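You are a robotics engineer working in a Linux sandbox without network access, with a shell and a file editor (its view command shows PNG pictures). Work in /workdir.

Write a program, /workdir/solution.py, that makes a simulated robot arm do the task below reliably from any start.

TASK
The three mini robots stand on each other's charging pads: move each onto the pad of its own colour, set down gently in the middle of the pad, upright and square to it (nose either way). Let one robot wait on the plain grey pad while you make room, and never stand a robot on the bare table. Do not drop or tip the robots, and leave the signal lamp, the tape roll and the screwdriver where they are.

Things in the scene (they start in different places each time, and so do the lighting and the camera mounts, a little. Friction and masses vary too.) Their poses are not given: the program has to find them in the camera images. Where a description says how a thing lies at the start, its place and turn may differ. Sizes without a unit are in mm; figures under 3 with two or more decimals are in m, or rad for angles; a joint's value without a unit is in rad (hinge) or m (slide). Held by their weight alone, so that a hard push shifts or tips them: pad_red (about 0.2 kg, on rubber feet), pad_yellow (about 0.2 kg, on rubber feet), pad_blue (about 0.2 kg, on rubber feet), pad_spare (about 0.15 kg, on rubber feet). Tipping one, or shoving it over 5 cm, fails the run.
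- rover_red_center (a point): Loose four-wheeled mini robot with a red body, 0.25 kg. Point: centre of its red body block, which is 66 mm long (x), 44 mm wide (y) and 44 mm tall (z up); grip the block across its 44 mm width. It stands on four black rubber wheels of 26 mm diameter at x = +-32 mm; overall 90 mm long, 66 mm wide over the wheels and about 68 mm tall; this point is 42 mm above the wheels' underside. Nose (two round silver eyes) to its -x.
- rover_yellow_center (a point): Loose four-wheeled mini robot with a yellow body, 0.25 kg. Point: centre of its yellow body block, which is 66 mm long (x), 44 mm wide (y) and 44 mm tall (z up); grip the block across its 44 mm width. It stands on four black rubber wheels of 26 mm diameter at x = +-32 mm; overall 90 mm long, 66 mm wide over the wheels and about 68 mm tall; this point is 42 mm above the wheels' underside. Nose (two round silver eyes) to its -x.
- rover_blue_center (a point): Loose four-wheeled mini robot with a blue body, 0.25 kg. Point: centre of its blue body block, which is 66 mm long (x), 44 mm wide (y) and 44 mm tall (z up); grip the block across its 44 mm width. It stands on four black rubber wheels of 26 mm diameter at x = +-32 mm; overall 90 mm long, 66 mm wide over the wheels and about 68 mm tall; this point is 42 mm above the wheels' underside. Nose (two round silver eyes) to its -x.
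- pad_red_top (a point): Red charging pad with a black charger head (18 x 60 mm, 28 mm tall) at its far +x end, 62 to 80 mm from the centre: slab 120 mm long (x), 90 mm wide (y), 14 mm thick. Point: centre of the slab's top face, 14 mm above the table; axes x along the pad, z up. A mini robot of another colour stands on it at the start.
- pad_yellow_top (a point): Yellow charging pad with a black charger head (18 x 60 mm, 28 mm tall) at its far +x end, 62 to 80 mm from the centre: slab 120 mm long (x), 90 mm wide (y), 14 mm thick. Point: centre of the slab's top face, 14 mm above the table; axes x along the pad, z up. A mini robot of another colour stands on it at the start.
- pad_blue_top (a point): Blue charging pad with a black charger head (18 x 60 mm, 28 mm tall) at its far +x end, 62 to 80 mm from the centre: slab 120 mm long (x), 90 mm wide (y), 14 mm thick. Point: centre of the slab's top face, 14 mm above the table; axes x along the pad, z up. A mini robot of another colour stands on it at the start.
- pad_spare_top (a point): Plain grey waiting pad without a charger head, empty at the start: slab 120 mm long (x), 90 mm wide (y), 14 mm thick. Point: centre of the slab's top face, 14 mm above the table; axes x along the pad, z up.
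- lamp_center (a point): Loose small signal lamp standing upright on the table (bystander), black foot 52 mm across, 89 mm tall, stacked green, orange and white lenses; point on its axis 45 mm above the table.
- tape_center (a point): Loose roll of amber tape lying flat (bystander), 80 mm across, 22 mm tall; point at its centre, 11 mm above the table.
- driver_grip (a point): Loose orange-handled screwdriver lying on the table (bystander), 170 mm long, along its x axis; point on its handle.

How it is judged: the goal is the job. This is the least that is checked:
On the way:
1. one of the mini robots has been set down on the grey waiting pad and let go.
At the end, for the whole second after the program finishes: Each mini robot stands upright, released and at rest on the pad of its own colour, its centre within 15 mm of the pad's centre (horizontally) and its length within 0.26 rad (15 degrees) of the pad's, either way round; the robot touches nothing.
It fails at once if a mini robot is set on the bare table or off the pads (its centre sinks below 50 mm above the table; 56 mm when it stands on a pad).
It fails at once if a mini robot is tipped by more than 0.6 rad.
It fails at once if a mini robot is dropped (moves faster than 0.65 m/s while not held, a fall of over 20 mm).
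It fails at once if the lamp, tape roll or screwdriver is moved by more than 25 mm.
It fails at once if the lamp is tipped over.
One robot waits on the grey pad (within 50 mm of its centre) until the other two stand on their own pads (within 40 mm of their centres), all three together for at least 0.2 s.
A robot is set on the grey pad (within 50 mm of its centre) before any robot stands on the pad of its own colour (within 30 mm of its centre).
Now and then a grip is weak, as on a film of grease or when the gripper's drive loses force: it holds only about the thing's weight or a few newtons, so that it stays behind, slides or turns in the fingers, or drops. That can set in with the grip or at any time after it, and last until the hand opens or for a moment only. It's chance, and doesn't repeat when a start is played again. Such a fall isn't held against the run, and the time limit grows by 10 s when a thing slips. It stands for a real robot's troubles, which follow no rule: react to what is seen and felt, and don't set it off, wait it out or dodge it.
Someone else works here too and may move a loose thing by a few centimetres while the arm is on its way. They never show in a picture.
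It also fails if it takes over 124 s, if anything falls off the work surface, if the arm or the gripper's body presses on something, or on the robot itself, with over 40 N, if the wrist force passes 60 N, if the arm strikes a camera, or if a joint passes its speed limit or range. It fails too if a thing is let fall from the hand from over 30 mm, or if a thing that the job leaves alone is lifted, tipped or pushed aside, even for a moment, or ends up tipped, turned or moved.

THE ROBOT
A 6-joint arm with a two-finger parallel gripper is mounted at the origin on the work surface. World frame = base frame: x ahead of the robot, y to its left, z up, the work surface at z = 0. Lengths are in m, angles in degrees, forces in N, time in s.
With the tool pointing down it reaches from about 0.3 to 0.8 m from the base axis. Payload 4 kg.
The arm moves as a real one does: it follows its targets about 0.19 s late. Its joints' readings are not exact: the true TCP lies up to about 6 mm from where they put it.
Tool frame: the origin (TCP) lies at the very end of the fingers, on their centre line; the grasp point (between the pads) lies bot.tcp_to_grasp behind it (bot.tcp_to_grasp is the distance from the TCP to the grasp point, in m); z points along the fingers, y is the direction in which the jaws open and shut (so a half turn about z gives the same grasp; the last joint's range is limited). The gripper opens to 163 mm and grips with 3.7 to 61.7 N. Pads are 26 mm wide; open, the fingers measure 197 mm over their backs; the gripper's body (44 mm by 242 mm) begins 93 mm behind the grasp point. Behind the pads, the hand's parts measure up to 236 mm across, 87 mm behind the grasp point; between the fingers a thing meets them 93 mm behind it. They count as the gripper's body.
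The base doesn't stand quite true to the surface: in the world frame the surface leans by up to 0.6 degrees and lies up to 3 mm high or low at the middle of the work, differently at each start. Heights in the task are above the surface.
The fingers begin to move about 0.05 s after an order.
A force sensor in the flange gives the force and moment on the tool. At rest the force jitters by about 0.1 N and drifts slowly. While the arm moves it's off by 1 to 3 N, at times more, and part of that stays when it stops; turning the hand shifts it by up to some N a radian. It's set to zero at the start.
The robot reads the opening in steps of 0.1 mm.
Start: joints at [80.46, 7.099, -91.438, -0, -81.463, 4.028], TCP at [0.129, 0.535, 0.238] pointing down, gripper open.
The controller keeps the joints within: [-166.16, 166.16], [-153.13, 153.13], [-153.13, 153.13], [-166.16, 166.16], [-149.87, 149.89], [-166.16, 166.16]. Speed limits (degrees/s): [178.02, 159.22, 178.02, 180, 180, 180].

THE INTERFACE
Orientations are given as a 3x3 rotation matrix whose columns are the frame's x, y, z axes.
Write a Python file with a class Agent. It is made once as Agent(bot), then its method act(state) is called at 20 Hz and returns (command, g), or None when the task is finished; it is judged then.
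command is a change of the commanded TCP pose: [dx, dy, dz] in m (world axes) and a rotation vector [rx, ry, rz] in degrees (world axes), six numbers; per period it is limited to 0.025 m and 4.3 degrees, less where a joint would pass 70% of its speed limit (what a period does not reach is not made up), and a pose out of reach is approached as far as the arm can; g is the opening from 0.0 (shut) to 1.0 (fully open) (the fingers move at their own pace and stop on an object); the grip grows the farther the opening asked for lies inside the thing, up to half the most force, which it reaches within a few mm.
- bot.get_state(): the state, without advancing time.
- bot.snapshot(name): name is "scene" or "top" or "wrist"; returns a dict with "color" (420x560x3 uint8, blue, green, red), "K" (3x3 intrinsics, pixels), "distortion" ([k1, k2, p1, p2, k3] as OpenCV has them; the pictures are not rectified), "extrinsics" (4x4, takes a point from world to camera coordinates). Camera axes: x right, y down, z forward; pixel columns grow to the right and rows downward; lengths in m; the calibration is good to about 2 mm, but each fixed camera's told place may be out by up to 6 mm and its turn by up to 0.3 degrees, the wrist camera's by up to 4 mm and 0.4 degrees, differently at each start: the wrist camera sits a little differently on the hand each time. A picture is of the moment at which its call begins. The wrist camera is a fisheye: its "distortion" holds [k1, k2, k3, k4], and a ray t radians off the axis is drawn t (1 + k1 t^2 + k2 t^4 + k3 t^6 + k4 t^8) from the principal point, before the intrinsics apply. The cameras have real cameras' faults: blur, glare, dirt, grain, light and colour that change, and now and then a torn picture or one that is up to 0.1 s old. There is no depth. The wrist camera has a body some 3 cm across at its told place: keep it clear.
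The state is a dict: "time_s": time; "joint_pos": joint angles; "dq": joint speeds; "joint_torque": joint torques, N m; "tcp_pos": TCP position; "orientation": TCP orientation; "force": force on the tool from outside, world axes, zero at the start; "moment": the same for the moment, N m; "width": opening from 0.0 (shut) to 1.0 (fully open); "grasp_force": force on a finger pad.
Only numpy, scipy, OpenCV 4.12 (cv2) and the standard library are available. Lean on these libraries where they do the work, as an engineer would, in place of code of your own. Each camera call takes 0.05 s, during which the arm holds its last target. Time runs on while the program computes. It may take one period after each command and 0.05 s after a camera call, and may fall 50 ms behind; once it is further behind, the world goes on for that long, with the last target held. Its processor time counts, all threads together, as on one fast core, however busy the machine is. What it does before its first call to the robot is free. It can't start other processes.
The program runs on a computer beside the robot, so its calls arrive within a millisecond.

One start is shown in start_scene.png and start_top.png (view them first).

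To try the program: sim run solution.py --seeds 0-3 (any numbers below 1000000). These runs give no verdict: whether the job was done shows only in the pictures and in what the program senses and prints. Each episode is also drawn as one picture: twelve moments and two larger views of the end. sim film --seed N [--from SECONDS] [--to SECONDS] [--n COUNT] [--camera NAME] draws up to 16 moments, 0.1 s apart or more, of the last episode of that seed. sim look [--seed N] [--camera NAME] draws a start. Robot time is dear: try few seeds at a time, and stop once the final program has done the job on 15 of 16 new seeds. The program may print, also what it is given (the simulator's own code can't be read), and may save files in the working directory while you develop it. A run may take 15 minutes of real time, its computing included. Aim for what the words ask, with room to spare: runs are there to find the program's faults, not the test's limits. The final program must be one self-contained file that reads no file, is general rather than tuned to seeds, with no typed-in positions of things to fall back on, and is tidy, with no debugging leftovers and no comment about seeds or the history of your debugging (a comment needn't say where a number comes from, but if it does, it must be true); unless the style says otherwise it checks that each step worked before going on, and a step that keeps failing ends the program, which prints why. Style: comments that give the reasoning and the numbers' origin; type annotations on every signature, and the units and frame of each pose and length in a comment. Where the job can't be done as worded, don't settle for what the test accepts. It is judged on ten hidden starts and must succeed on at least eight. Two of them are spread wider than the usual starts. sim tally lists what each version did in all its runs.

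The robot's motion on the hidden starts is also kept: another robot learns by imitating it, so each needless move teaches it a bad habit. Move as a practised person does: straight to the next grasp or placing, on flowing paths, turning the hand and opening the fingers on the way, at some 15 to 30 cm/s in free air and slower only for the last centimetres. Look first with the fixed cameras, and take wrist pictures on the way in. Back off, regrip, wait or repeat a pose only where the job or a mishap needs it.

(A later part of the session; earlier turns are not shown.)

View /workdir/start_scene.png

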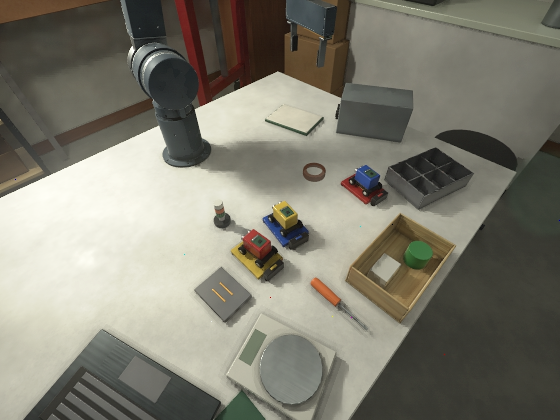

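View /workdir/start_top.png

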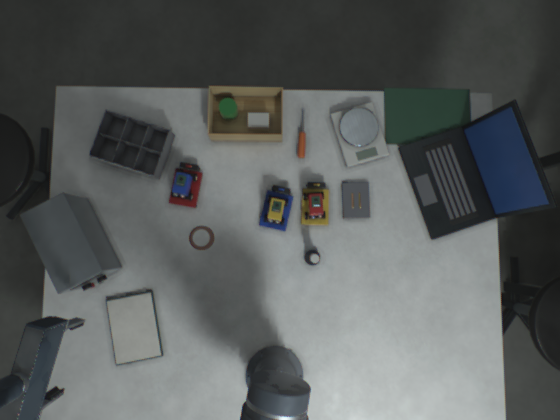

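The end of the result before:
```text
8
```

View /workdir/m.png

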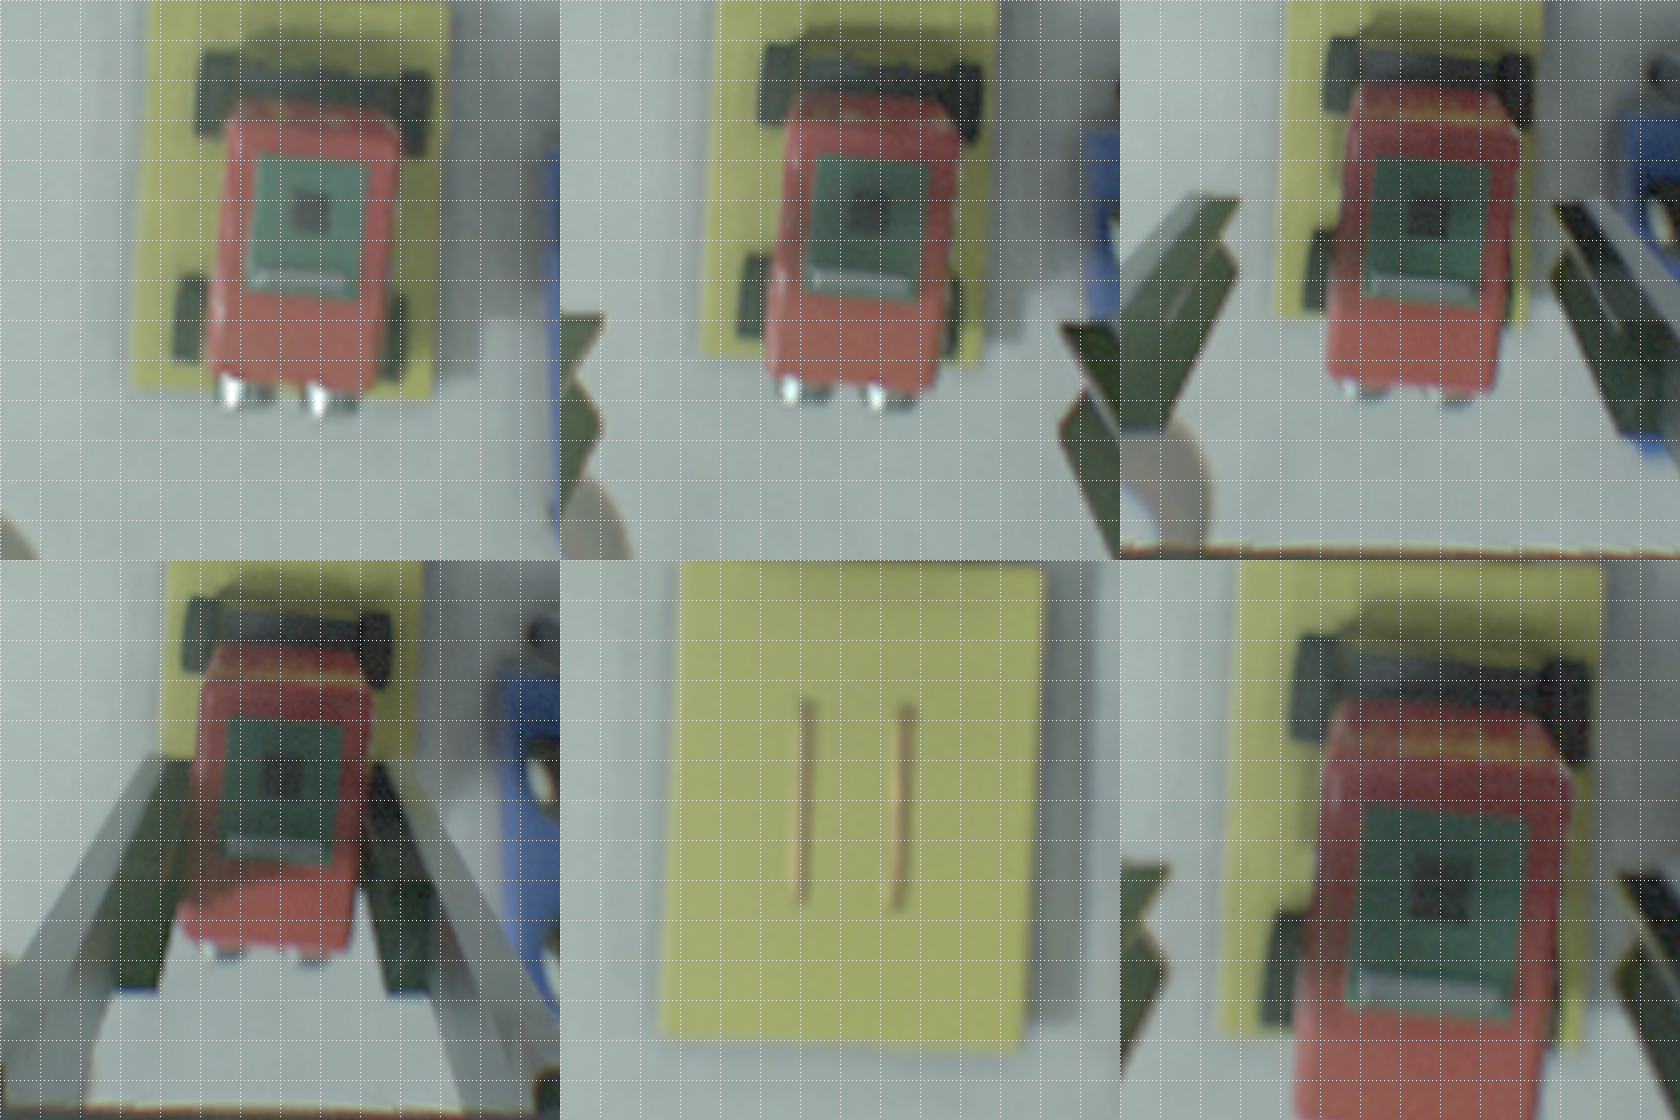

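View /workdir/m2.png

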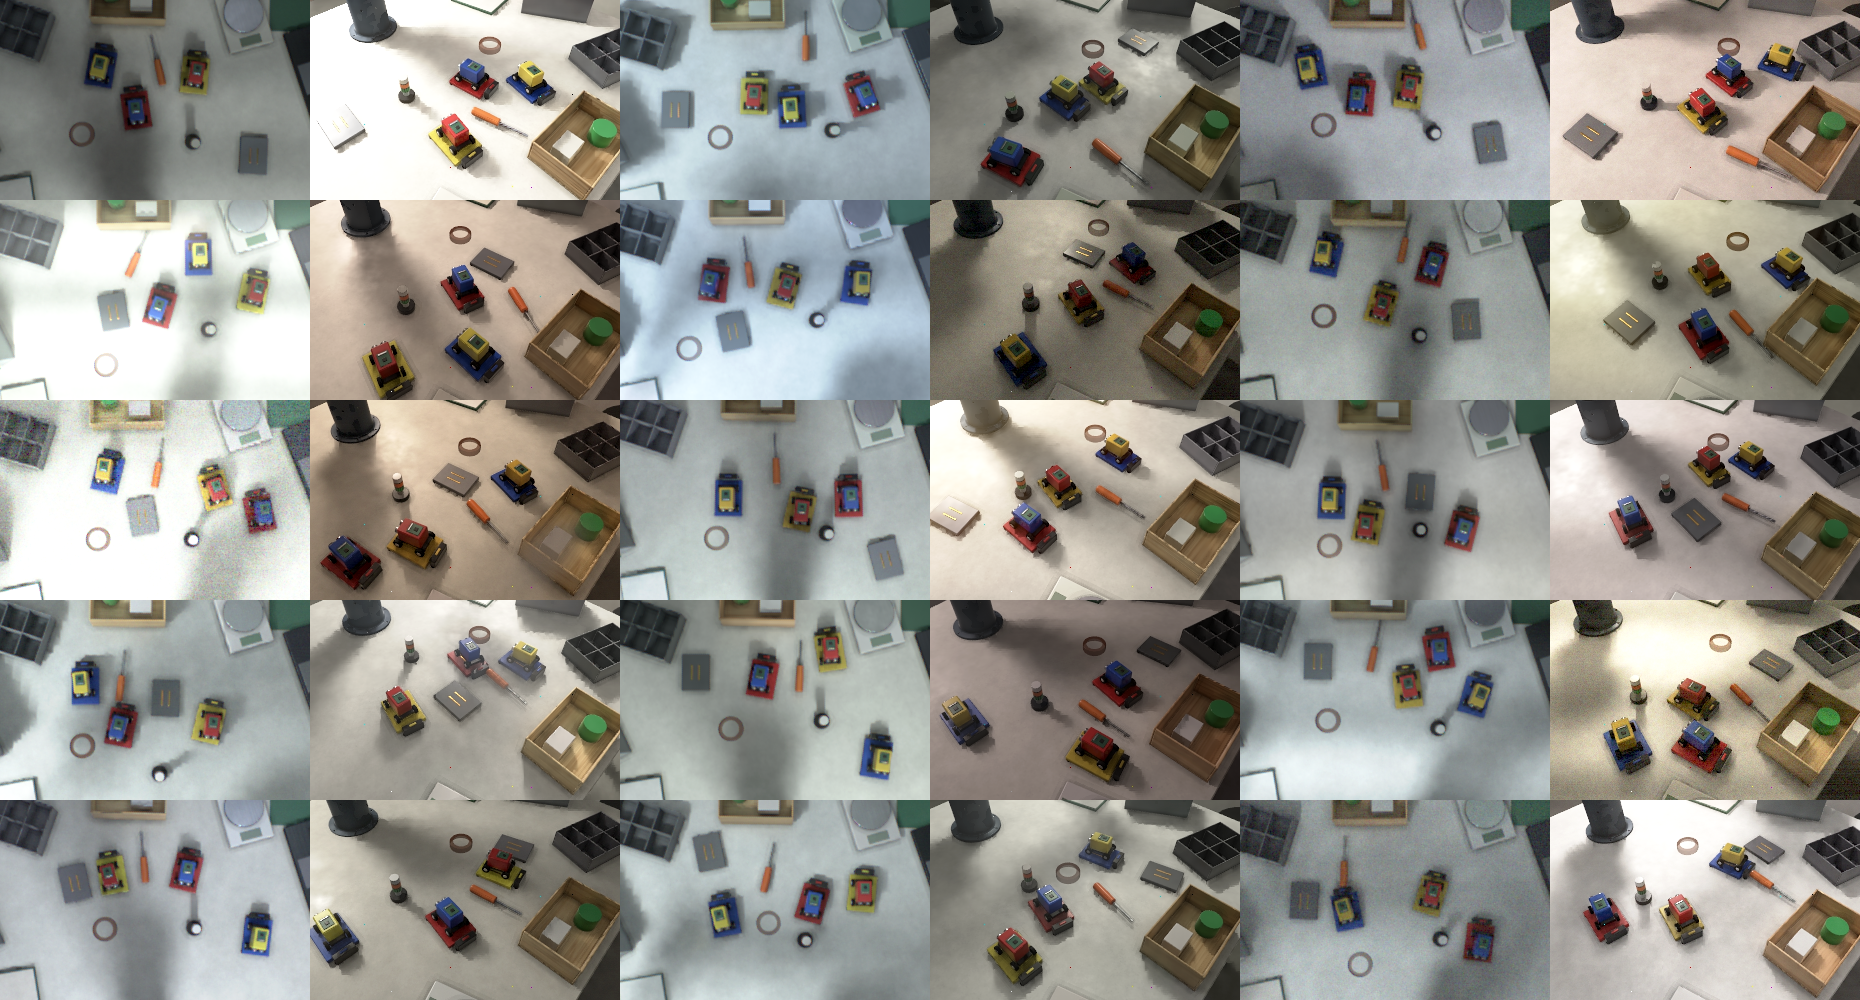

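```bash
cd /workdir; cat > p_vision.py <<'E'
"""Move three mini robots ("rovers") onto the charging pads of their own colour.

The top camera finds pads and rovers. The wrist camera refines them on the way in and
watches the rover in the hand. Every placing ends by touch and is checked in a picture.

Units: metres, radians, newtons and seconds unless a comment says otherwise.
A "pose" is a 4x4 matrix from a thing's own frame to the world (base) frame, unless a
comment names another frame. A rover's frame lies at the centre of its body block
(nose to -x, z up), a pad's at the centre of its top face, the tool's at the TCP.
"""
from __future__ import annotations

from collections import deque
from dataclasses import dataclass, field
from typing import Any, Generator, Iterable, NamedTuple, Sequence

import cv2
import numpy as np
from scipy.spatial.transform import Rotation

Array = np.ndarray
cv2.setNumThreads(1)  # the processor time of all threads counts, so more gain nothing

COLOURS = ("red", "yellow", "blue")
GREY = "grey"

# Sizes from the task's description, m.
PAD_TOP = 0.014            # a pad's top face above the table
ROVER_CENTRE = 0.042       # body centre above the wheels' underside
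BODY_HALF = np.array([0.033, 0.022, 0.022])
OPEN_WIDTH = 0.163         # the gripper's full opening


# ---------------------------------------------------------------- geometry

def make_pose(position: Sequence[float], rotation: Array) -> Array:
    """The pose with the given position (m) and 3x3 rotation."""
    pose = np.eye(4)
    pose[:3, :3], pose[:3, 3] = rotation, position
    return pose


def turn(axis: str, angle: float) -> Array:
    """The 3x3 rotation by an angle (rad) about the axis "x", "y" or "z"."""
    return Rotation.from_euler(axis, angle).as_matrix()


def transform(pose: Array, points: Array) -> Array:
    """Points (m) of a pose's own frame, in its parent frame."""
    return points @ pose[:3, :3].T + pose[:3, 3]


def heading(pose: Array) -> float:
    """The direction (rad) of a pose's x axis, seen from above."""
    return float(np.arctan2(pose[1, 0], pose[0, 0]))


def lean(pose: Array) -> float:
    """The angle (rad) between a pose's z axis and the vertical."""
    return float(np.arccos(np.clip(pose[2, 2], -1.0, 1.0)))


def angle_between(a: Array, b: Array) -> float:
    """The angle (rad) of the rotation from one pose to another."""
    return float(Rotation.from_matrix(a[:3, :3].T @ b[:3, :3]).magnitude())


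def unit(vectors: Array) -> Array:
    """Vectors scaled to length one; a null vector stays null."""
    return vectors / (np.linalg.norm(vectors, axis=-1, keepdims=True) + 1e-12)


class Box(NamedTuple):
    """A box that can hide things: its frame's pose and two corners (m) in that frame."""
    pose: Array
    low: Sequence[float]
    high: Sequence[float]

    def hides(self, eye: Array, points: Array) -> Array:
        """Which points (m, world) are behind the box as seen from the eye (m, world)."""
        inverse = np.linalg.inv(self.pose)
        start = transform(inverse, eye)
        rays = transform(inverse, points) - start + 1e-9
        cuts = np.stack([(self.low - start) / rays, (self.high - start) / rays])
        enter, leave = cuts.min(0).max(1), cuts.max(0).min(1)
        return (enter < leave) & (enter < 1.0) & (leave > 0.0)


class Block:
    """A box-shaped part of a thing, as points along its twelve edges (m, thing's frame).

    sign is +1 if the thing's colour lies inside the block's outline, -1 if around it.
    """

    def __init__(self, centre: Sequence[float], half: Sequence[float], radius: float,
                 sign: int, spacing: float) -> None:
        self.radius, self.sign = radius, sign
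        core, axes, rows = np.asarray(half) - radius, np.eye(3), []
        for k in range(3):
            i, j = (k + 1) % 3, (k + 2) % 3
            count = int(2 * core[k] / spacing)
            # Corners are blurred round in a picture, so the points keep away from them.
            for s in (np.arange(count) - (count - 1) / 2) * spacing * 0.9:
                for a, b in ((1, 1), (1, -1), (-1, 1), (-1, -1)):
                    point = centre + (a * axes[i] + b * axes[j]) * core + s * axes[k]
                    rows.append((point, axes[k], a * axes[i], b * axes[j]))
        self.points, self.along, self.face_a, self.face_b = np.swapaxes(rows, 0, 1)

    def outline(self, eye: Array) -> tuple[Array, Array]:
        """Silhouette points (m) and the directions in which the colour ends there.

        The eye (m) and the results are in the thing's frame.
        """
        sight = self.points - eye
        # An edge is on the silhouette if just one of its two faces looks at the eye.
        rim = (sight * self.face_a).sum(1) * (sight * self.face_b).sum(1) < 0
        if self.sign < 0:
            # A block set on top of the body shows only from well above.
            rim &= unit(sight)[:, 2] < -0.3
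        out = unit(np.cross(self.along[rim], sight[rim]))
        out *= np.sign((out * (self.face_a + self.face_b)[rim]).sum(1))[:, None]
        return self.points[rim] + self.radius * out, self.sign * out


# The body's rounding and the green circuit board on its top (36 x 28 mm, 6 mm towards
# the tail) were measured in wrist pictures. The board's outline is what still shows
# when a rover stands on the pad of its own colour.
ROVER_BLOCKS = (Block((0, 0, 0), BODY_HALF, 0.003, +1, 0.004),
                Block((0.006, 0, 0.023), (0.018, 0.014, 0.001), 0.0, -1, 0.004))
PAD_BLOCKS = (Block((0, 0, -0.006), (0.060, 0.045, 0.006), 0.0, +1, 0.005),)


# ---------------------------------------------------------------- pictures

class View:
    """One picture with its camera model."""

    def __init__(self, shot: dict[str, Any], fisheye: bool) -> None:
        self.fisheye = fisheye
        self.intrinsics = np.array(shot["K"], float)
        self.distortion = np.array(shot["distortion"], float)
        self.from_world = np.array(shot["extrinsics"], float)
        self.eye = np.linalg.inv(self.from_world)[:3, 3]  # m, world
        image = cv2.GaussianBlur(shot["color"].astype(np.float32), (0, 0), 0.7)
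        # The pale table fills the brighter part of every picture: it sets the white.
        sample = image[::8, ::8].reshape(-1, 3)
        order = np.argsort(sample.sum(1))
        white = np.median(sample[order[int(0.72 * len(order)):int(0.95 * len(order))]], 0)
        self.image = image / np.maximum(white, 1.0)
        self.tints: dict[str, Array] = {}

    def project(self, points: Array) -> Array:
        """Pixels of points (m, world)."""
        local = transform(self.from_world, points).reshape(-1, 1, 3)
        local[..., 2] = np.maximum(local[..., 2], 1e-3)
        model = cv2.fisheye if self.fisheye else cv2
        pixels, _ = model.projectPoints(local, np.zeros(3), np.zeros(3),
                                        self.intrinsics, self.distortion)
        return pixels.reshape(-1, 2)

    def point_at(self, pixel: Array, height: float) -> Array:
        """The point (m, world) at a given height (m) that is drawn at a pixel."""
        model = cv2.fisheye if self.fisheye else cv2
        flat = model.undistortPoints(np.array([[pixel]], float), self.intrinsics,
                                     self.distortion)
        ray = np.append(flat, 1.0) @ self.from_world[:3, :3]
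        return self.eye + ray * (height - self.eye[2]) / min(ray[2], -1e-3)

    def tint(self, colour: str) -> Array:
        """A map that steps up by about one from outside to inside a thing of a colour."""
        if colour not in self.tints:
            b, g, r = cv2.split(self.image)
            peak = np.maximum(np.maximum(b, g), r)
            if colour == GREY:
                # The grey pad has no hue, but it is a third darker than the table.
                tint = -np.log(peak + 0.05) / 0.35
            else:
                # The deductions keep the orange handle and the wooden box out.
                if colour == "red":
                    excess = r - np.maximum(g, b) - 0.5 * np.abs(g - b)
                elif colour == "yellow":
                    excess = np.minimum(r, g) - b - np.maximum(np.abs(r - g) - 0.15 * peak, 0)
                else:
                    excess = b - np.maximum(r, g)
                # Dividing by the brightness makes shaded and lit faces alike.
                tint = np.clip(excess / (peak + 0.08) / 0.45, 0.0, 1.0)
            self.tints[colour] = tint
        return self.tints[colour]


def sample_at(image: Array, pixels: Array) -> Array:
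    """An image's values at a 2-D array of pixel positions."""
    return cv2.remap(image, pixels.astype(np.float32), None, cv2.INTER_LINEAR,
                     borderMode=cv2.BORDER_REPLICATE)


class Outline(NamedTuple):
    """The visible part of a model's outline in one view."""
    points: Array    # m, thing's frame
    normals: Array   # thing's frame; they point out of the thing's colour
    pixels: Array
    across: Array    # the normals' directions in the picture
    scale: Array     # pixels per m along the normals
    share: float     # how much of the whole outline is in sight, 0 to 1


class Fit(NamedTuple):
    """A measured pose and how well the picture bears it out."""
    pose: Array
    quality: float   # share of the visible outline that lies on an edge, 0 to 1
    share: float     # share of the outline that is in sight, 0 to 1


@dataclass
class Model:
    """Finds a thing's pose by laying its outline on the edges of its colour."""
    colour: str
    blocks: Sequence[Block]

    def outline(self, view: View, pose: Array, cover: Iterable[Box]) -> Outline:
        """The outline at a pose, without what is covered or outside the picture."""
        eye = transform(np.linalg.inv(pose), view.eye)
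        points, normals = map(np.vstack, zip(*(block.outline(eye) for block in self.blocks)))
        world = transform(pose, points)
        step = 0.001  # m, for the numerical derivative
        pixels, moved = np.split(
            view.project(np.vstack([world, transform(pose, points + step * normals)])), 2)
        size = np.array(view.image.shape[1::-1])
        seen = ((pixels > 4) & (pixels < size - 5)).all(1)
        for box in cover:
            seen &= ~box.hides(view.eye, world)
        slope = (moved - pixels)[seen] / step
        return Outline(points[seen], normals[seen], pixels[seen], unit(slope),
                       np.linalg.norm(slope, axis=1), float(seen.mean()))

    def edges(self, view: View, line: Outline, reach: float) -> tuple[Array, Array]:
        """For each outline point: the way (px) to the colour's edge, and a weight, 0 to 1."""
        offsets = np.arange(-reach - 2.0, reach + 2.1, 0.5)
        pixels = line.pixels[:, None] + offsets[:, None] * line.across[:, None]
        tint, colour = sample_at(view.tint(self.colour), pixels), sample_at(view.image, pixels)
        # The tint's fall over 4 px tells which edge is meant. The plain colour change over
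        # 2 px tells where it is: the tint alone would spill over into dark neighbours.
        fall = np.clip(tint[:, :-8] - tint[:, 8:], 0.0, 1.0)
        change = np.linalg.norm(colour[:, 2:-6] - colour[:, 6:-2], axis=2)
        offsets, strength = offsets[4:-4], fall * change
        best = np.argmax(fall * np.sqrt(change) / (1 + (offsets / reach) ** 2), axis=1)
        near = np.abs(offsets - offsets[best][:, None]) <= 1.5
        mass = (strength * near) ** 3 + 1e-12
        weight = np.clip((fall[np.arange(len(best)), best] - 0.15) / 0.25, 0.0, 1.0)
        return (mass * offsets).sum(1) / mass.sum(1), weight

    def fit(self, views: Sequence[View], guess: Array, freedom: Array,
            cover: Sequence[Box] = (), reaches: Sequence[float] = (5, 3, 2)) -> Fit:
        """Refine a pose that is right to within reaches[0] pixels.

        freedom holds the expected error along (m) and about (rad) the thing's own axes.
        """
        pose, total, quality, share = guess, np.zeros(6), 0.0, 0.0
        for reach in reaches:
            lines = [(view, self.outline(view, pose, cover)) for view in views]
            lines = [(view, line) for view, line in lines if len(line.points) >= 8]
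            if not lines:
                return Fit(guess, 0.0, 0.0)
            gap, weight = map(np.hstack, zip(*(self.edges(v, line, reach) for v, line in lines)))
            # Pixels by which each point moves along its normal per unit of shift and turn.
            slope = np.vstack([np.hstack([line.normals, np.cross(line.points, line.normals)])
                               * line.scale[:, None] for _, line in lines])
            prior, move = np.diag(freedom ** -2.0), np.zeros(6)
            for tolerance in (reach, reach / 2, 1.0, 0.7):  # px; ever stricter on outliers
                trust = weight / (1 + ((gap - slope @ move) / tolerance) ** 2)
                move = np.linalg.solve(slope.T * trust @ slope + prior,
                                       slope.T @ (trust * gap) - prior @ total)
            total += move
            pose = pose @ make_pose(move[:3], Rotation.from_rotvec(move[3:]).as_matrix())
            quality = float(np.mean(weight * (np.abs(gap - slope @ move) < 1.2)))
            share = max(line.share for _, line in lines)
        return Fit(pose, quality, share)

    def search(self, view: View, guesses: Sequence[Array], radius: float, count: int = 1,
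               cover: Sequence[Box] = ()) -> list[Array]:
        """Rough poses, best first: the guesses slid level by up to a radius (m) onto edges.

        All guesses stand at about the same place. At most `count` places are returned.
        """
        centre = guesses[0][:3, 3]
        ring = view.project(centre + radius * np.array([[0, 0, 0], [1, 0, 0], [0, 1, 0],
                                                        [-1, 0, 0], [0, -1, 0]]))
        slack = np.minimum(np.abs(ring - ring[0]).max(0), 200).astype(int) + 1  # px
        lines = [(guess, self.outline(view, guess, cover)) for guess in guesses]
        lines = [(guess, line) for guess, line in lines if len(line.points) >= 8]
        if not lines:
            return []
        pixels = np.vstack([line.pixels for _, line in lines])
        low, high = np.floor(pixels.min(0)).astype(int), np.ceil(pixels.max(0)).astype(int)
        size = high - low + 1
        patch = cv2.getRectSubPix(view.tint(self.colour), (size + 2 * slack).tolist(),
                                  ((low + high) / 2).tolist())
        patch = cv2.GaussianBlur(patch, (0, 0), 1.2)
        # Only an edge's direction counts, so that a stark wrong edge can't outvote faint ones.
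        downhill = np.dstack([cv2.Sobel(patch, -1, 1, 0), cv2.Sobel(patch, -1, 0, 1)]) / -8
        downhill /= np.linalg.norm(downhill, axis=2, keepdims=True) + 0.05
        scores = []
        for _, line in lines:
            template = np.zeros((size[1], size[0], 2), np.float32)
            column, row = (np.rint(line.pixels).astype(int) - low).T
            np.add.at(template, (row, column), line.across / len(row))
            scores.append(cv2.matchTemplate(downhill, template, cv2.TM_CCORR))
        which, score, found = np.argmax(scores, 0), np.max(scores, 0), []
        for _ in range(count):
            column, row = cv2.minMaxLoc(score)[3]
            cv2.circle(score, (column, row), 8, -1.0, -1)
            pose = lines[which[row, column]][0].copy()
            pixel = view.project(pose[:3, 3])[0] + (column, row) - slack
            pose[:3, 3] = view.point_at(pixel, pose[2, 3])
            found.append(pose)
        return found
E
cat > t1.py <<'E'
from p_vision import *
import pickle,glob,time
np.set_printoptions(precision=4,suppress=True,linewidth=200)
FLAT=np.array([.02,.02,1e-5,1e-5,1e-5,.3])
def draw(img,view,m,pose,k,cover=(),col=(255,0,255)):
    for p in m.outline(view,pose,cover).pixels: cv2.circle(img,tuple(((p+.5)*k-.5).round().astype(int)),1,col,-1)
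if __name__=='__main__':
  out=[]
  for f in sorted(glob.glob('data/s_*')):
    d=pickle.load(open(f,'rb')); t=time.process_time(); v=View(d['top'][0],False); img=cv2.resize(d['top'][0]['color'],None,fx=2,fy=2); s=''
    for c in COLOURS+(GREY,):
        m=Model(c,PAD_BLOCKS)
        cand=m.search(v,[make_pose((.5,0,.014),turn('z',a)) for a in np.radians(np.arange(-90,90,12))],.55,4 if c!=GREY else 12)
        fits=sorted([m.fit([v],p,FLAT,reaches=(3,2)) for p in cand if .25<np.hypot(*p[:2,3])<.82],key=lambda f:-f.quality)
        draw(img,v,m,fits[0].pose,2); s+=f' {c} '+str(np.round([f.quality for f in fits[:3]],2))
        if c==GREY:
            for F in fits[1:3]: draw(img,v,m,F.pose,2,col=(0,255,0))
        if c!=GREY:
            for c2 in COLOURS:
              if c2!=c:
                m=Model(c2,ROVER_BLOCKS)
                P=fits[0].pose
                cand=m.search(v,[P@make_pose((0,0,.042),turn('z',a)) for a in (0,np.pi)],.03)
                F=m.fit([v],cand[0],FLAT,reaches=(3,2)); s+=f' {F.quality:.2f}'
                if F.quality>.5: draw(img,v,m,F.pose,2,col=(255,255,0)); s+=f'({np.degrees(heading(F.pose)-heading(P)):.0f})'
    print(f[7:13],s,round(time.process_time()-t,2)); out.append(img[180:600,240:860])
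  cv2.imwrite('m.png',np.vstack([np.hstack(out[i:i+3]) for i in range(0,15,3)]))
E
OMP_NUM_THREADS=1 python3 t1.py
```

View /workdir/m.png

```text
0e61fc  red [1.   0.58 0.46] 0.00 1.00(1) yellow [1.   0.48] 0.92(-4) 0.01 blue [1.   0.57 0.45] 0.06 0.98(-3) grey [0.8  0.78 0.73] 0.57
115c8f  red [0.81 0.44 0.35] 0.03 1.00(7) yellow [1.   0.45] 0.99(-3) 0.00 blue [0.99 0.45 0.44] 0.01 1.00(2) grey [0.75 0.68 0.63] 0.61
48710c  red [0.93 0.5  0.32] 0.07 1.00(0) yellow [1.   0.47 0.44] 1.00(-4) 0.00 blue [1.   0.45 0.42] 0.04 0.99(1) grey [0.71 0.68 0.68] 0.56
518e1d  red [0.95 0.48 0.44] 0.00 0.99(-5) yellow [0.99 0.48] 0.83(-6) 0.00 blue [0.89 0.44 0.39] 0.00 0.99(2) grey [0.9  0.79 0.74] 0.56
5cb711  red [0.79 0.5  0.44] 0.00 0.91(-8) yellow [0.95 0.43] 1.00(-2) 0.07 blue [0.77 0.46 0.33] 0.00 0.90(5) grey [0.83 0.79 0.78] 0.6
6469d9  red [1.   0.47 0.4 ] 0.06 0.98(-5) yellow [0.99] 0.97(1) 0.00 blue [0.77 0.41 0.3 ] 0.04 0.86(8) grey [0.91 0.87 0.81] 0.59
727c21  red [0.79 0.46 0.35] 0.06 0.94(-5) yellow [0.98] 0.98(2) 0.00 blue [0.74 0.48 0.41] 0.07 0.90(6) grey [0.85 0.83 0.77] 0.57
85c3da  red [1.   0.5  0.45] 0.00 0.94(1) yellow [0.97] 1.00(6) 0.04 blue [1.   0.57 0.45] 0.08 0.92(1) grey [0.72 0.72 0.69] 0.58
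97805e  red [1.   0.46 0.43] 0.00 0.93(-4) yellow [1.] 0.97(3) 0.00 blue [1.   0.47 0.42] 0.03 0.90(1) grey [0.94 0.85 0.67] 0.57
c0f3ff  red [0.95 0.48 0.46] 0.01 0.99(-4) yellow [0.94 0.47] 0.93(5) 0.00 blue [0.86 0.44] 0.05 0.89(7) grey [1.   0.72 0.69] 0.58
c4403f  red [0.96 0.53 0.44] 0.00 1.00(-0) yellow [0.97 0.49] 0.96(-5) 0.00 blue [0.79 0.44 0.31] 0.00 0.92(1) grey [1.   0.8  0.74] 0.57
c45512  red [1.   0.58 0.45] 0.00 0.95(-5) yellow [0.93 0.46] 0.99(7) 0.00 blue [0.93 0.46 0.37] 0.01 0.93(-7) grey [1.   0.83 0.81] 0.58
dd3738  red [1.   0.47 0.46] 0.00 0.98(3) yellow [0.96 0.44] 0.93(5) 0.01 blue [1.   0.57 0.42] 0.01 0.86(-1) grey [0.95 0.79 0.73] 0.51
e85b5b  red [1.   0.45 0.44] 0.00 1.00(4) yellow [1.   0.45] 0.99(5) 0.00 blue [0.86 0.46 0.28] 0.01 0.97(4) grey [0.97 0.87 0.76] 0.55
f72a83  red [0.94 0.51 0.39] 0.00 0.92(-5) yellow [0.97 0.49] 1.00(4) 0.00 blue [0.93 0.47 0.39] 0.08 0.91(6) grey [0.93 0.85 0.7 ] 0.51
```

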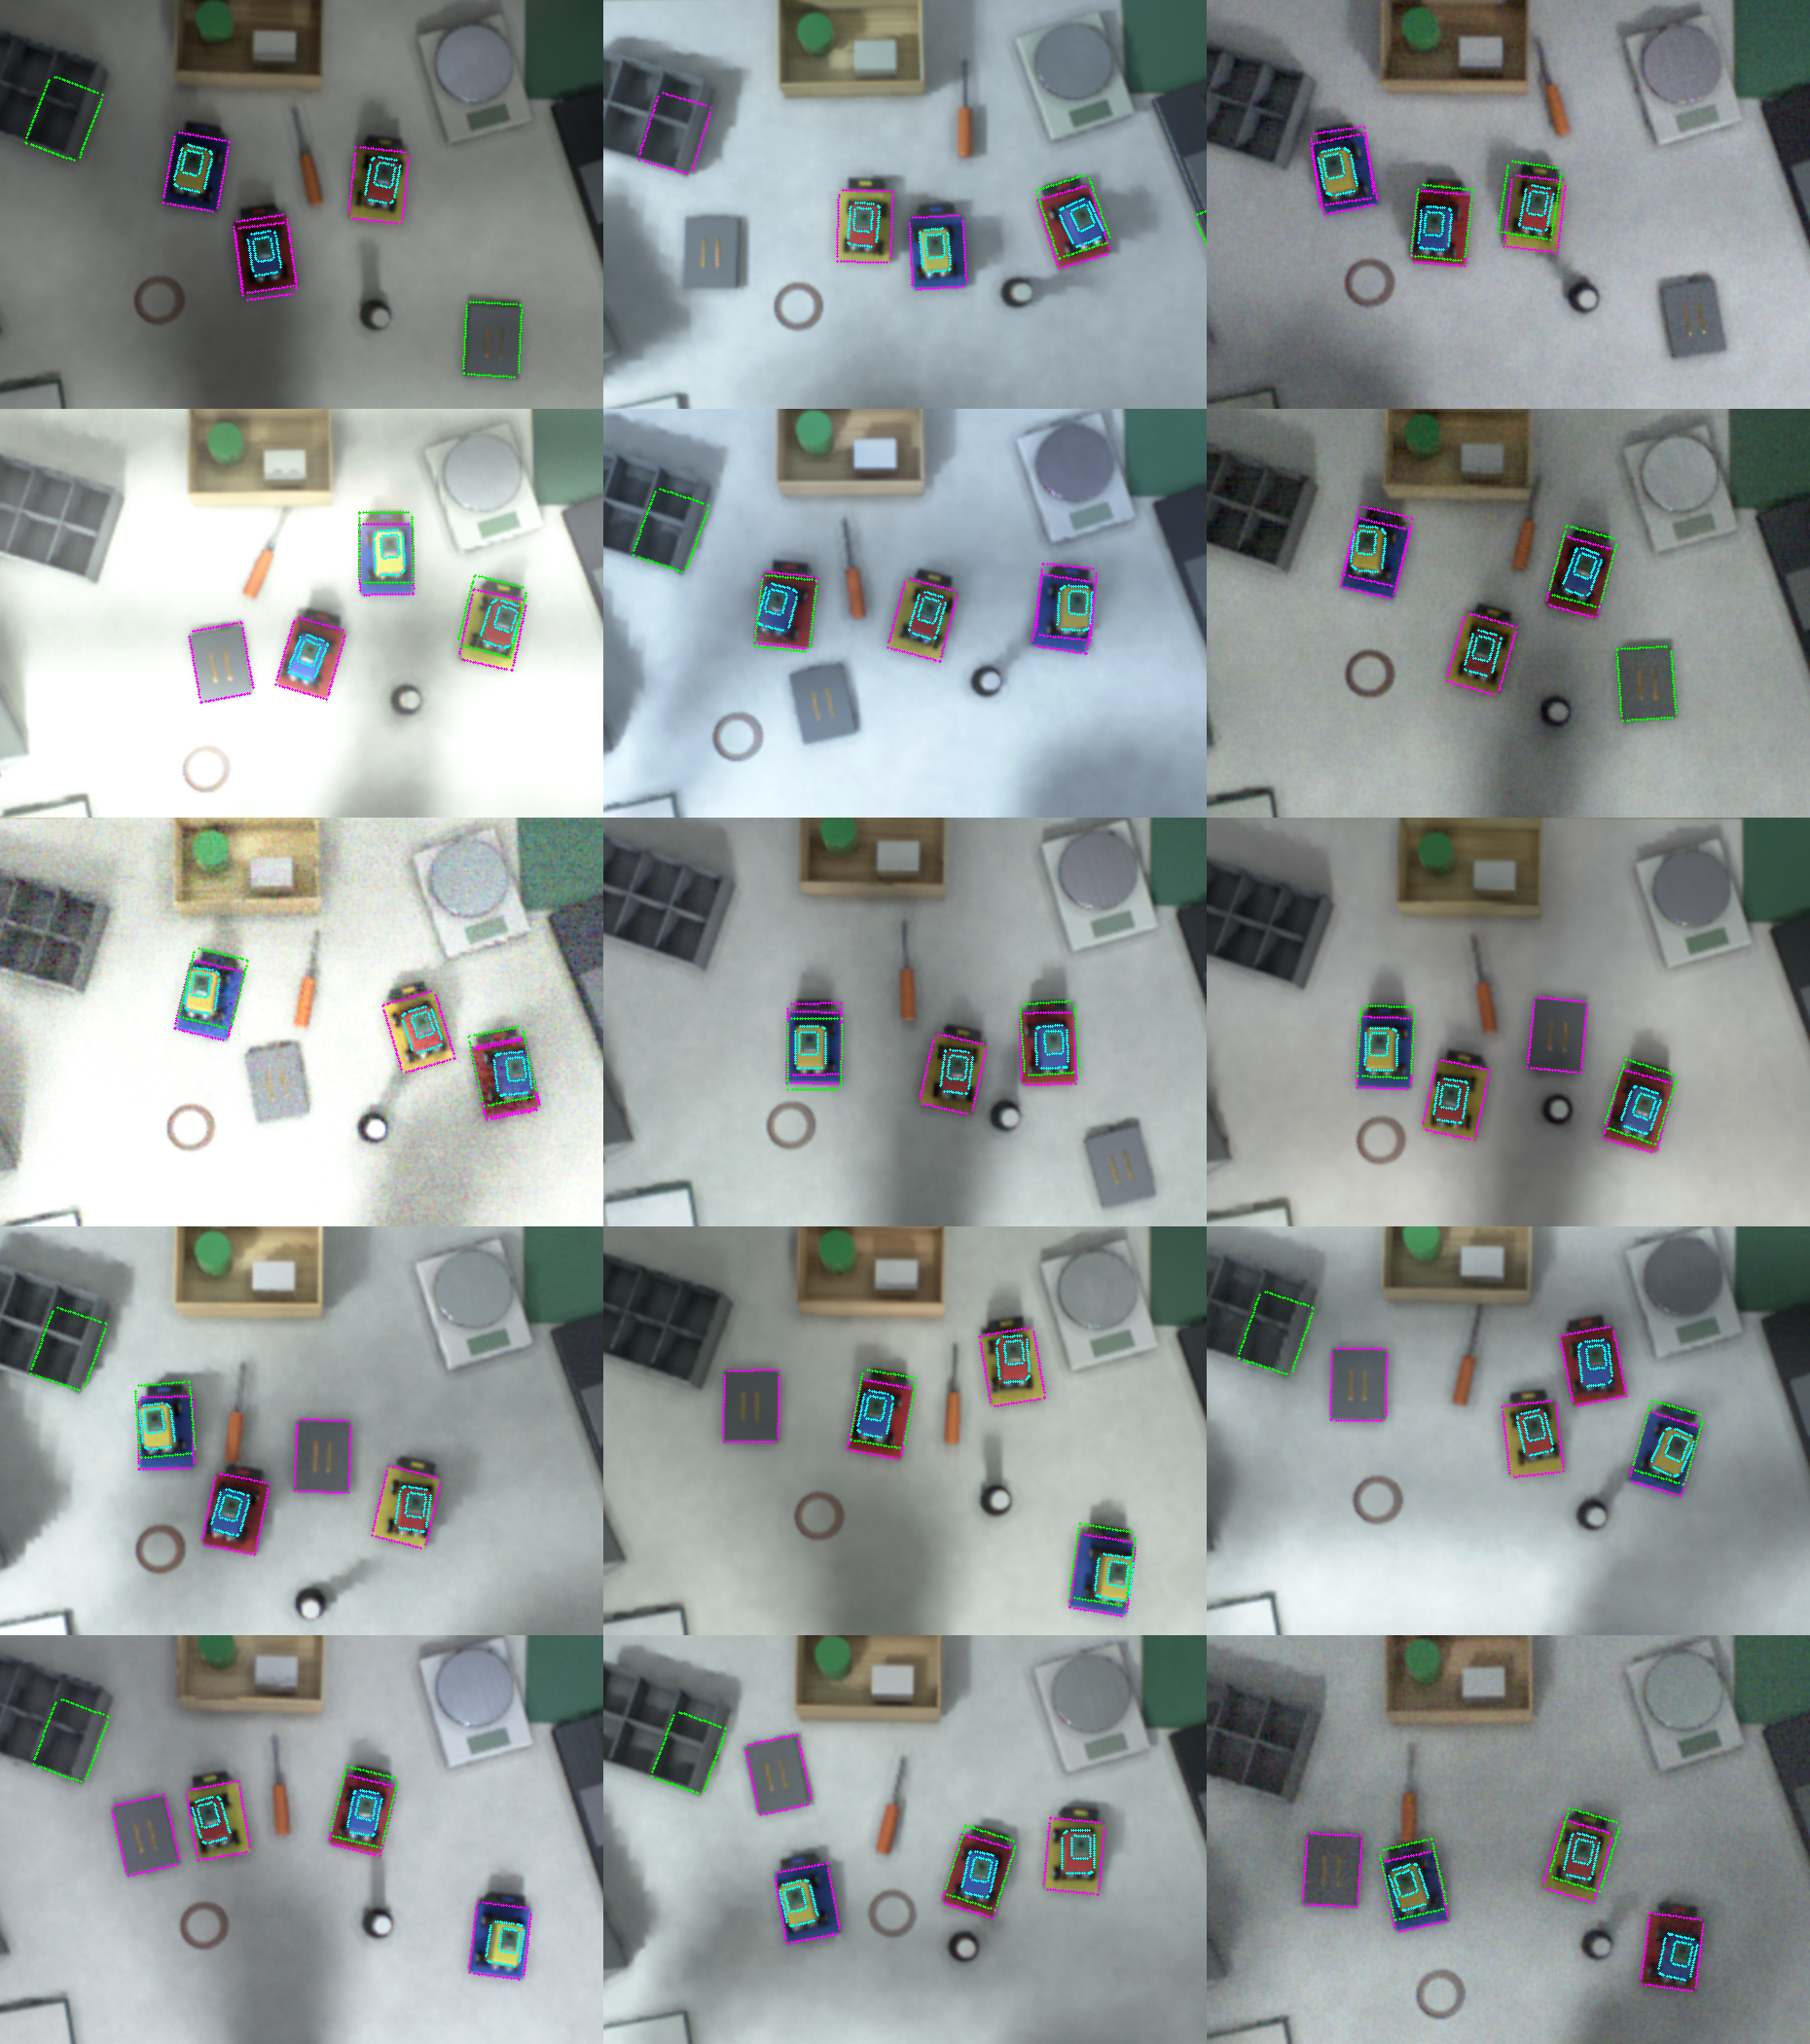

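```bash
cd /workdir; cat >> p_vision.py <<'E'


class GreyPadModel(Model):
    """The grey pad. Its outline is easily confused with clutter and blends with its own
    shadow, so its two brass strips decide whether it is the pad, and where its centre is.
    """

    def fit(self, views: Sequence[View], guess: Array, freedom: Array,
            cover: Sequence[Box] = (), reaches: Sequence[float] = (5, 3, 2)) -> Fit:
        """As Model.fit, but the quality is the strips' likeness in the first view."""
        view, pose = views[0], super().fit(views, guess, freedom, cover, reaches).pose
        cell, slack = 0.002, 5  # m per sample of the pad's face; samples of slack each way
        x, y = np.meshgrid(np.arange(-24, 25) * cell, np.arange(-17, 18) * cell, indexing="ij")
        points = transform(pose, np.dstack([x, y, 0 * x]).reshape(-1, 3))
        hidden = np.zeros(len(points[::7]), bool)
        for box in cover:
            hidden |= box.hides(view.eye, points[::7])
        face = sample_at(view.image, view.project(points).reshape(*x.shape, 2))
        warmth = cv2.GaussianBlur(face[..., 2] - face[..., 0], (0, 0), 1.0)
        # The strips are 52 mm long and 12 mm off the centre line (measured in pictures).
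        strips = ((np.abs(x) < 0.027) & (np.abs(np.abs(y) - 0.012) < 0.001)).astype(np.float32)
        strips = cv2.GaussianBlur(strips, (0, 0), 1.5)[slack:-slack, slack:-slack]
        _, likeness, _, (column, row) = cv2.minMaxLoc(
            cv2.matchTemplate(warmth, strips, cv2.TM_CCOEFF_NORMED))
        shift = make_pose(((row - slack) * cell, (column - slack) * cell, 0), np.eye(3))
        # A pad is grey all over: colour or black on the face tells of something else.
        plain = np.abs(face / np.median(face) - 1).max(2) < 0.35
        return Fit(pose @ shift, likeness * float(plain.mean() > 0.6), float(hidden.mean() < 0.1))
E
cat > t2.py <<'E'
from t1 import *
def hand(st):
    T=make_pose(st['tcp_pos'],st['orientation']);w=st['width']*.163/2
    return [Box(T,(-.022,-.121,-.2),(.022,.121,-.112)),Box(T,(-.013,w,-.11),(.013,w+.018,0)),Box(T,(-.013,-w-.018,-.11),(.013,-w,0))]
for f in sorted(glob.glob('data/s_*')):
    d=pickle.load(open(f,'rb')); t=time.process_time(); v=View(d['top'][0],False)
    m=GreyPadModel(GREY,PAD_BLOCKS)
    cand=m.search(v,[make_pose((.5,0,.014),turn('z',a)) for a in np.radians(np.arange(-90,90,12))],.55,30)
    fits=[(m.fit([v],p,FLAT,reaches=(3,2)),i) for i,p in enumerate(cand) if .25<np.hypot(*p[:2,3])<.82]
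    fits.sort(key=lambda f:-f[0].quality)
    print(f[7:13],[(round(f.quality,2),i) for f,i in fits[:3]],fits[0][0].pose[:2,3],round(time.process_time()-t,2))
log,im=pickle.load(open('data/probe1.pkl','rb'))
FZ=np.array([.02,.02,.01,1e-5,1e-5,.3]);out=[]
for tag,c,st,s in im:
    if c!='wrist':continue
    t=time.process_time();v=View(s,True);txt=f"{tag:5s} {st['tcp_pos'].round(3)}";img=cv2.resize(s['color'],None,fx=2,fy=2)
    T=make_pose(st['tcp_pos'],st['orientation'])
    held=st['grasp_force']>5
    R=make_pose((.529,.091,.056),np.eye(3)) if not held else T@make_pose((0,0,-.006),turn('x',np.pi))
    if st['time_s']>16.3: R=make_pose((.496,.352,.056),np.eye(3))
    for m,P in((Model('red',ROVER_BLOCKS),R),(Model('yellow',PAD_BLOCKS),make_pose((.534,.094,.014),np.eye(3))),(GreyPadModel(GREY,PAD_BLOCKS),make_pose((.496,.352,.014),np.eye(3)))):
        cov=hand(st)+([Box(R,(-.045,-.033,-.042),(.045,.033,.026))] if m.colour!='red' else [])
        c=m.search(v,[P],.03 ,1,cov)
        if not c: txt+=' |'+' '*42; continue
        F=m.fit([v],c[0],FZ,cov); draw(img,v,m,F.pose,2,cov)
        p=F.pose[:3,3] if not(held and m.colour=='red') else (np.linalg.inv(T)@F.pose)[:3,3]
        txt+=f' | {p[0]*1e3:6.1f} {p[1]*1e3:6.1f} {p[2]*1e3:5.1f} {np.degrees(heading(F.pose)):5.1f} q{F.quality:.2f} s{F.share:.2f}'
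    print(txt,round(time.process_time()-t,3))
    if tag in('hi','low','lift','over','open','empty'): out.append(img[250:650,250:870])
cv2.imwrite('m.png',np.vstack([np.hstack(out[i:i+3]) for i in (0,3)]))
E
OMP_NUM_THREADS=1 python3 t2.py
```

View /workdir/m.png

```text
0e61fc [(0.91, 23), (0.91, 0), (0.25, 29)] [ 0.3439 -0.3205] 0.17
115c8f [(0.91, 0), (0.27, 6), (0.22, 28)] [0.4938 0.3532] 0.16
48710c [(0.92, 0), (0.32, 20), (0.25, 1)] [ 0.3851 -0.3012] 0.15
518e1d [(0.95, 0), (0.3, 15), (0.26, 4)] [0.4781 0.1713] 0.16
5cb711 [(0.95, 0), (0.19, 27), (0.05, 7)] [0.4115 0.1526] 0.16
6469d9 [(0.91, 0), (0.27, 17), (0.24, 3)] [ 0.4566 -0.2226] 0.16
727c21 [(0.89, 1), (0.33, 20), (0.31, 17)] [0.4765 0.0633] 0.15
85c3da [(0.92, 5), (0.31, 25), (0.2, 6)] [ 0.3157 -0.3259] 0.16
97805e [(0.94, 0), (0.25, 17), (0.22, 5)] [ 0.5529 -0.0507] 0.16
c0f3ff [(0.92, 0), (0.26, 4), (0.17, 15)] [ 0.5265 -0.0203] 0.17
c4403f [(0.92, 0), (0.11, 14), (0.07, 1)] [0.6006 0.2987] 0.16
c45512 [(0.93, 0), (0.34, 5), (0.2, 2)] [0.6162 0.2702] 0.16
dd3738 [(0.92, 0), (0.4, 27), (0.25, 2)] [0.5457 0.2742] 0.15
e85b5b [(0.94, 0), (0.22, 3), (0.12, 21)] [0.6665 0.2609] 0.17
f72a83 [(0.88, 0), (0.86, 27), (0.37, 22)] [0.5185 0.3237] 0.15
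mv    [0.136 0.528 0.24 ] |                                           |  549.1   86.4  13.4  -3.7 q0.76 s0.44 |  499.2  346.6  17.2  -1.2 q0.92 s1.00 0.013
mv    [0.178 0.48  0.236] |  546.2   74.2  55.0  -5.0 q0.63 s0.70 |  537.4   93.2  19.5  -2.9 q1.00 s0.64 |  496.6  347.9  20.4  -1.5 q0.94 s1.00 0.014
mv    [0.246 0.405 0.233] |  542.1   79.8  58.3  -3.3 q0.54 s1.00 |  536.8   93.3  21.9  -3.1 q0.96 s0.64 |  494.7  348.4  25.2  -0.9 q0.95 s1.00 0.014
mv    [0.328 0.315 0.23 ] |  543.1   77.4  54.1  -3.4 q0.65 s1.00 |  537.9   91.6  24.0  -3.0 q1.00 s0.62 |  495.3  346.7  31.6  -0.6 q0.95 s1.00 0.014
mv    [0.408 0.222 0.225] |  538.7   79.9  53.2  -5.4 q0.96 s1.00 |  539.0   89.1  24.4  -3.0 q1.00 s0.73 |  498.3  342.2  37.6   2.2 q0.90 s1.00 0.014
mv    [0.477 0.146 0.222] |  536.5   84.1  58.0  -5.8 q0.93 s1.00 |  539.8   87.4  17.7  -2.6 q1.00 s0.58 |  500.6  338.2  36.9  -0.6 q0.88 s1.00 0.014
mv    [0.521 0.1   0.22 ] |  535.0   85.1  54.3  -6.7 q0.92 s1.00 |  539.2   87.7  17.4  -2.7 q1.00 s0.81 |  501.4  337.8  31.8  -1.3 q0.73 s1.00 0.014
hi    [0.529 0.091 0.22 ] |  535.3   85.4  55.3  -5.9 q1.00 s1.00 |  538.6   87.7  16.7  -2.8 q1.00 s0.80 |  501.1  337.7  30.1  -1.1 q0.61 s1.00 0.014
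mid   [0.53  0.091 0.121] |  536.0   85.5  57.9  -5.7 q0.93 s1.00 |  539.2   88.1  16.2  -2.7 q1.00 s0.67 |  499.5  318.0  26.9  -0.7 q0.56 s1.00 0.015
low   [0.529 0.091 0.051] |  536.3   85.5  58.8  -5.6 q0.92 s1.00 |  539.4   88.1  16.4  -2.4 q0.95 s0.47 |  499.1  323.0  21.7  -1.0 q0.50 s1.00 0.016
grip  [0.529 0.091 0.05 ] |    7.2   -1.1  -8.5  -5.6 q0.91 s0.91 |  539.3   88.0  15.5  -2.4 q1.00 s0.42 |  499.2  322.1  23.0  -1.2 q0.51 s1.00 0.016
lift  [0.528 0.091 0.159] |    6.7   -1.2  -8.0  -5.5 q0.83 s0.91 |  538.9   87.7  15.6  -2.2 q0.95 s0.44 |  503.1  335.6  31.8  -0.1 q0.68 s1.00 0.015
mv    [0.529 0.093 0.16 ] |    6.8   -1.1  -8.1  -5.7 q0.85 s0.91 |  539.0   87.7  15.2  -2.3 q0.95 s0.44 |  499.2  317.9  28.1  -0.6 q0.58 s1.00 0.015
mv    [0.525 0.13  0.162] |    6.6   -1.2  -7.6  -5.5 q0.81 s0.91 |  539.6   88.3  17.4  -2.5 q1.00 s0.65 |  501.4  339.4  28.0  -0.5 q0.63 s1.00 0.015
mv    [0.516 0.196 0.161] |    6.5   -1.4  -7.3  -5.5 q0.75 s0.91 |  540.0   88.3  16.4  -2.1 q1.00 s0.85 |  502.7  341.7  31.5  -0.4 q0.89 s1.00 0.016
mv    [0.507 0.27  0.161] |    6.4   -1.3  -7.3  -5.3 q0.81 s0.91 |  539.9   88.3  14.9  -1.6 q1.00 s1.00 |  503.1  346.2  32.4  -1.2 q0.94 s0.00 0.015
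mv    [0.499 0.328 0.16 ] |    6.3   -1.3  -7.1  -5.3 q0.83 s0.91 |  540.3   88.4  14.6  -3.1 q1.00 s1.00 |  492.0  326.4  10.3  -1.4 q0.00 s0.00 0.015
over  [0.496 0.352 0.161] |    6.2   -1.3  -7.0  -5.3 q0.84 s0.91 |  541.0   90.1  16.1  -2.4 q1.00 s1.00 |  471.7  349.8  17.5  -4.4 q0.00 s0.00 0.015
near  [0.496 0.352 0.081] |    6.8   -1.2  -7.8  -5.6 q0.90 s0.91 |  541.3   89.9  15.8  -2.2 q1.00 s1.00 |  497.5  336.7  13.3   0.5 q0.00 s0.00 0.015
down  [0.496 0.352 0.05 ] |    7.0   -1.2  -8.3  -5.8 q0.91 s0.91 |  541.5   89.9  16.0  -2.3 q1.00 s1.00 |  503.6  337.8  14.9  -0.8 q0.00 s0.00 0.016
open  [0.496 0.352 0.047] |  503.2  353.3  59.0  -5.5 q0.92 s1.00 |  541.5   89.8  15.9  -2.5 q1.00 s1.00 |  505.6  337.9  14.3  -0.9 q0.00 s0.00 0.016
up    [0.495 0.352 0.159] |  502.4  353.4  56.8  -5.2 q0.92 s1.00 |  541.1   90.7  17.0  -2.4 q1.00 s1.00 |  513.5  341.2  17.8  -1.2 q0.00 s0.00 0.015
empty [0.529 0.091 0.16 ] |  500.2  358.1  57.7  -4.8 q0.72 s1.00 |  539.0   88.1  16.4  -2.7 q1.00 s1.00 |  505.4  337.1  29.4   3.4 q0.27 s0.00 0.015
```

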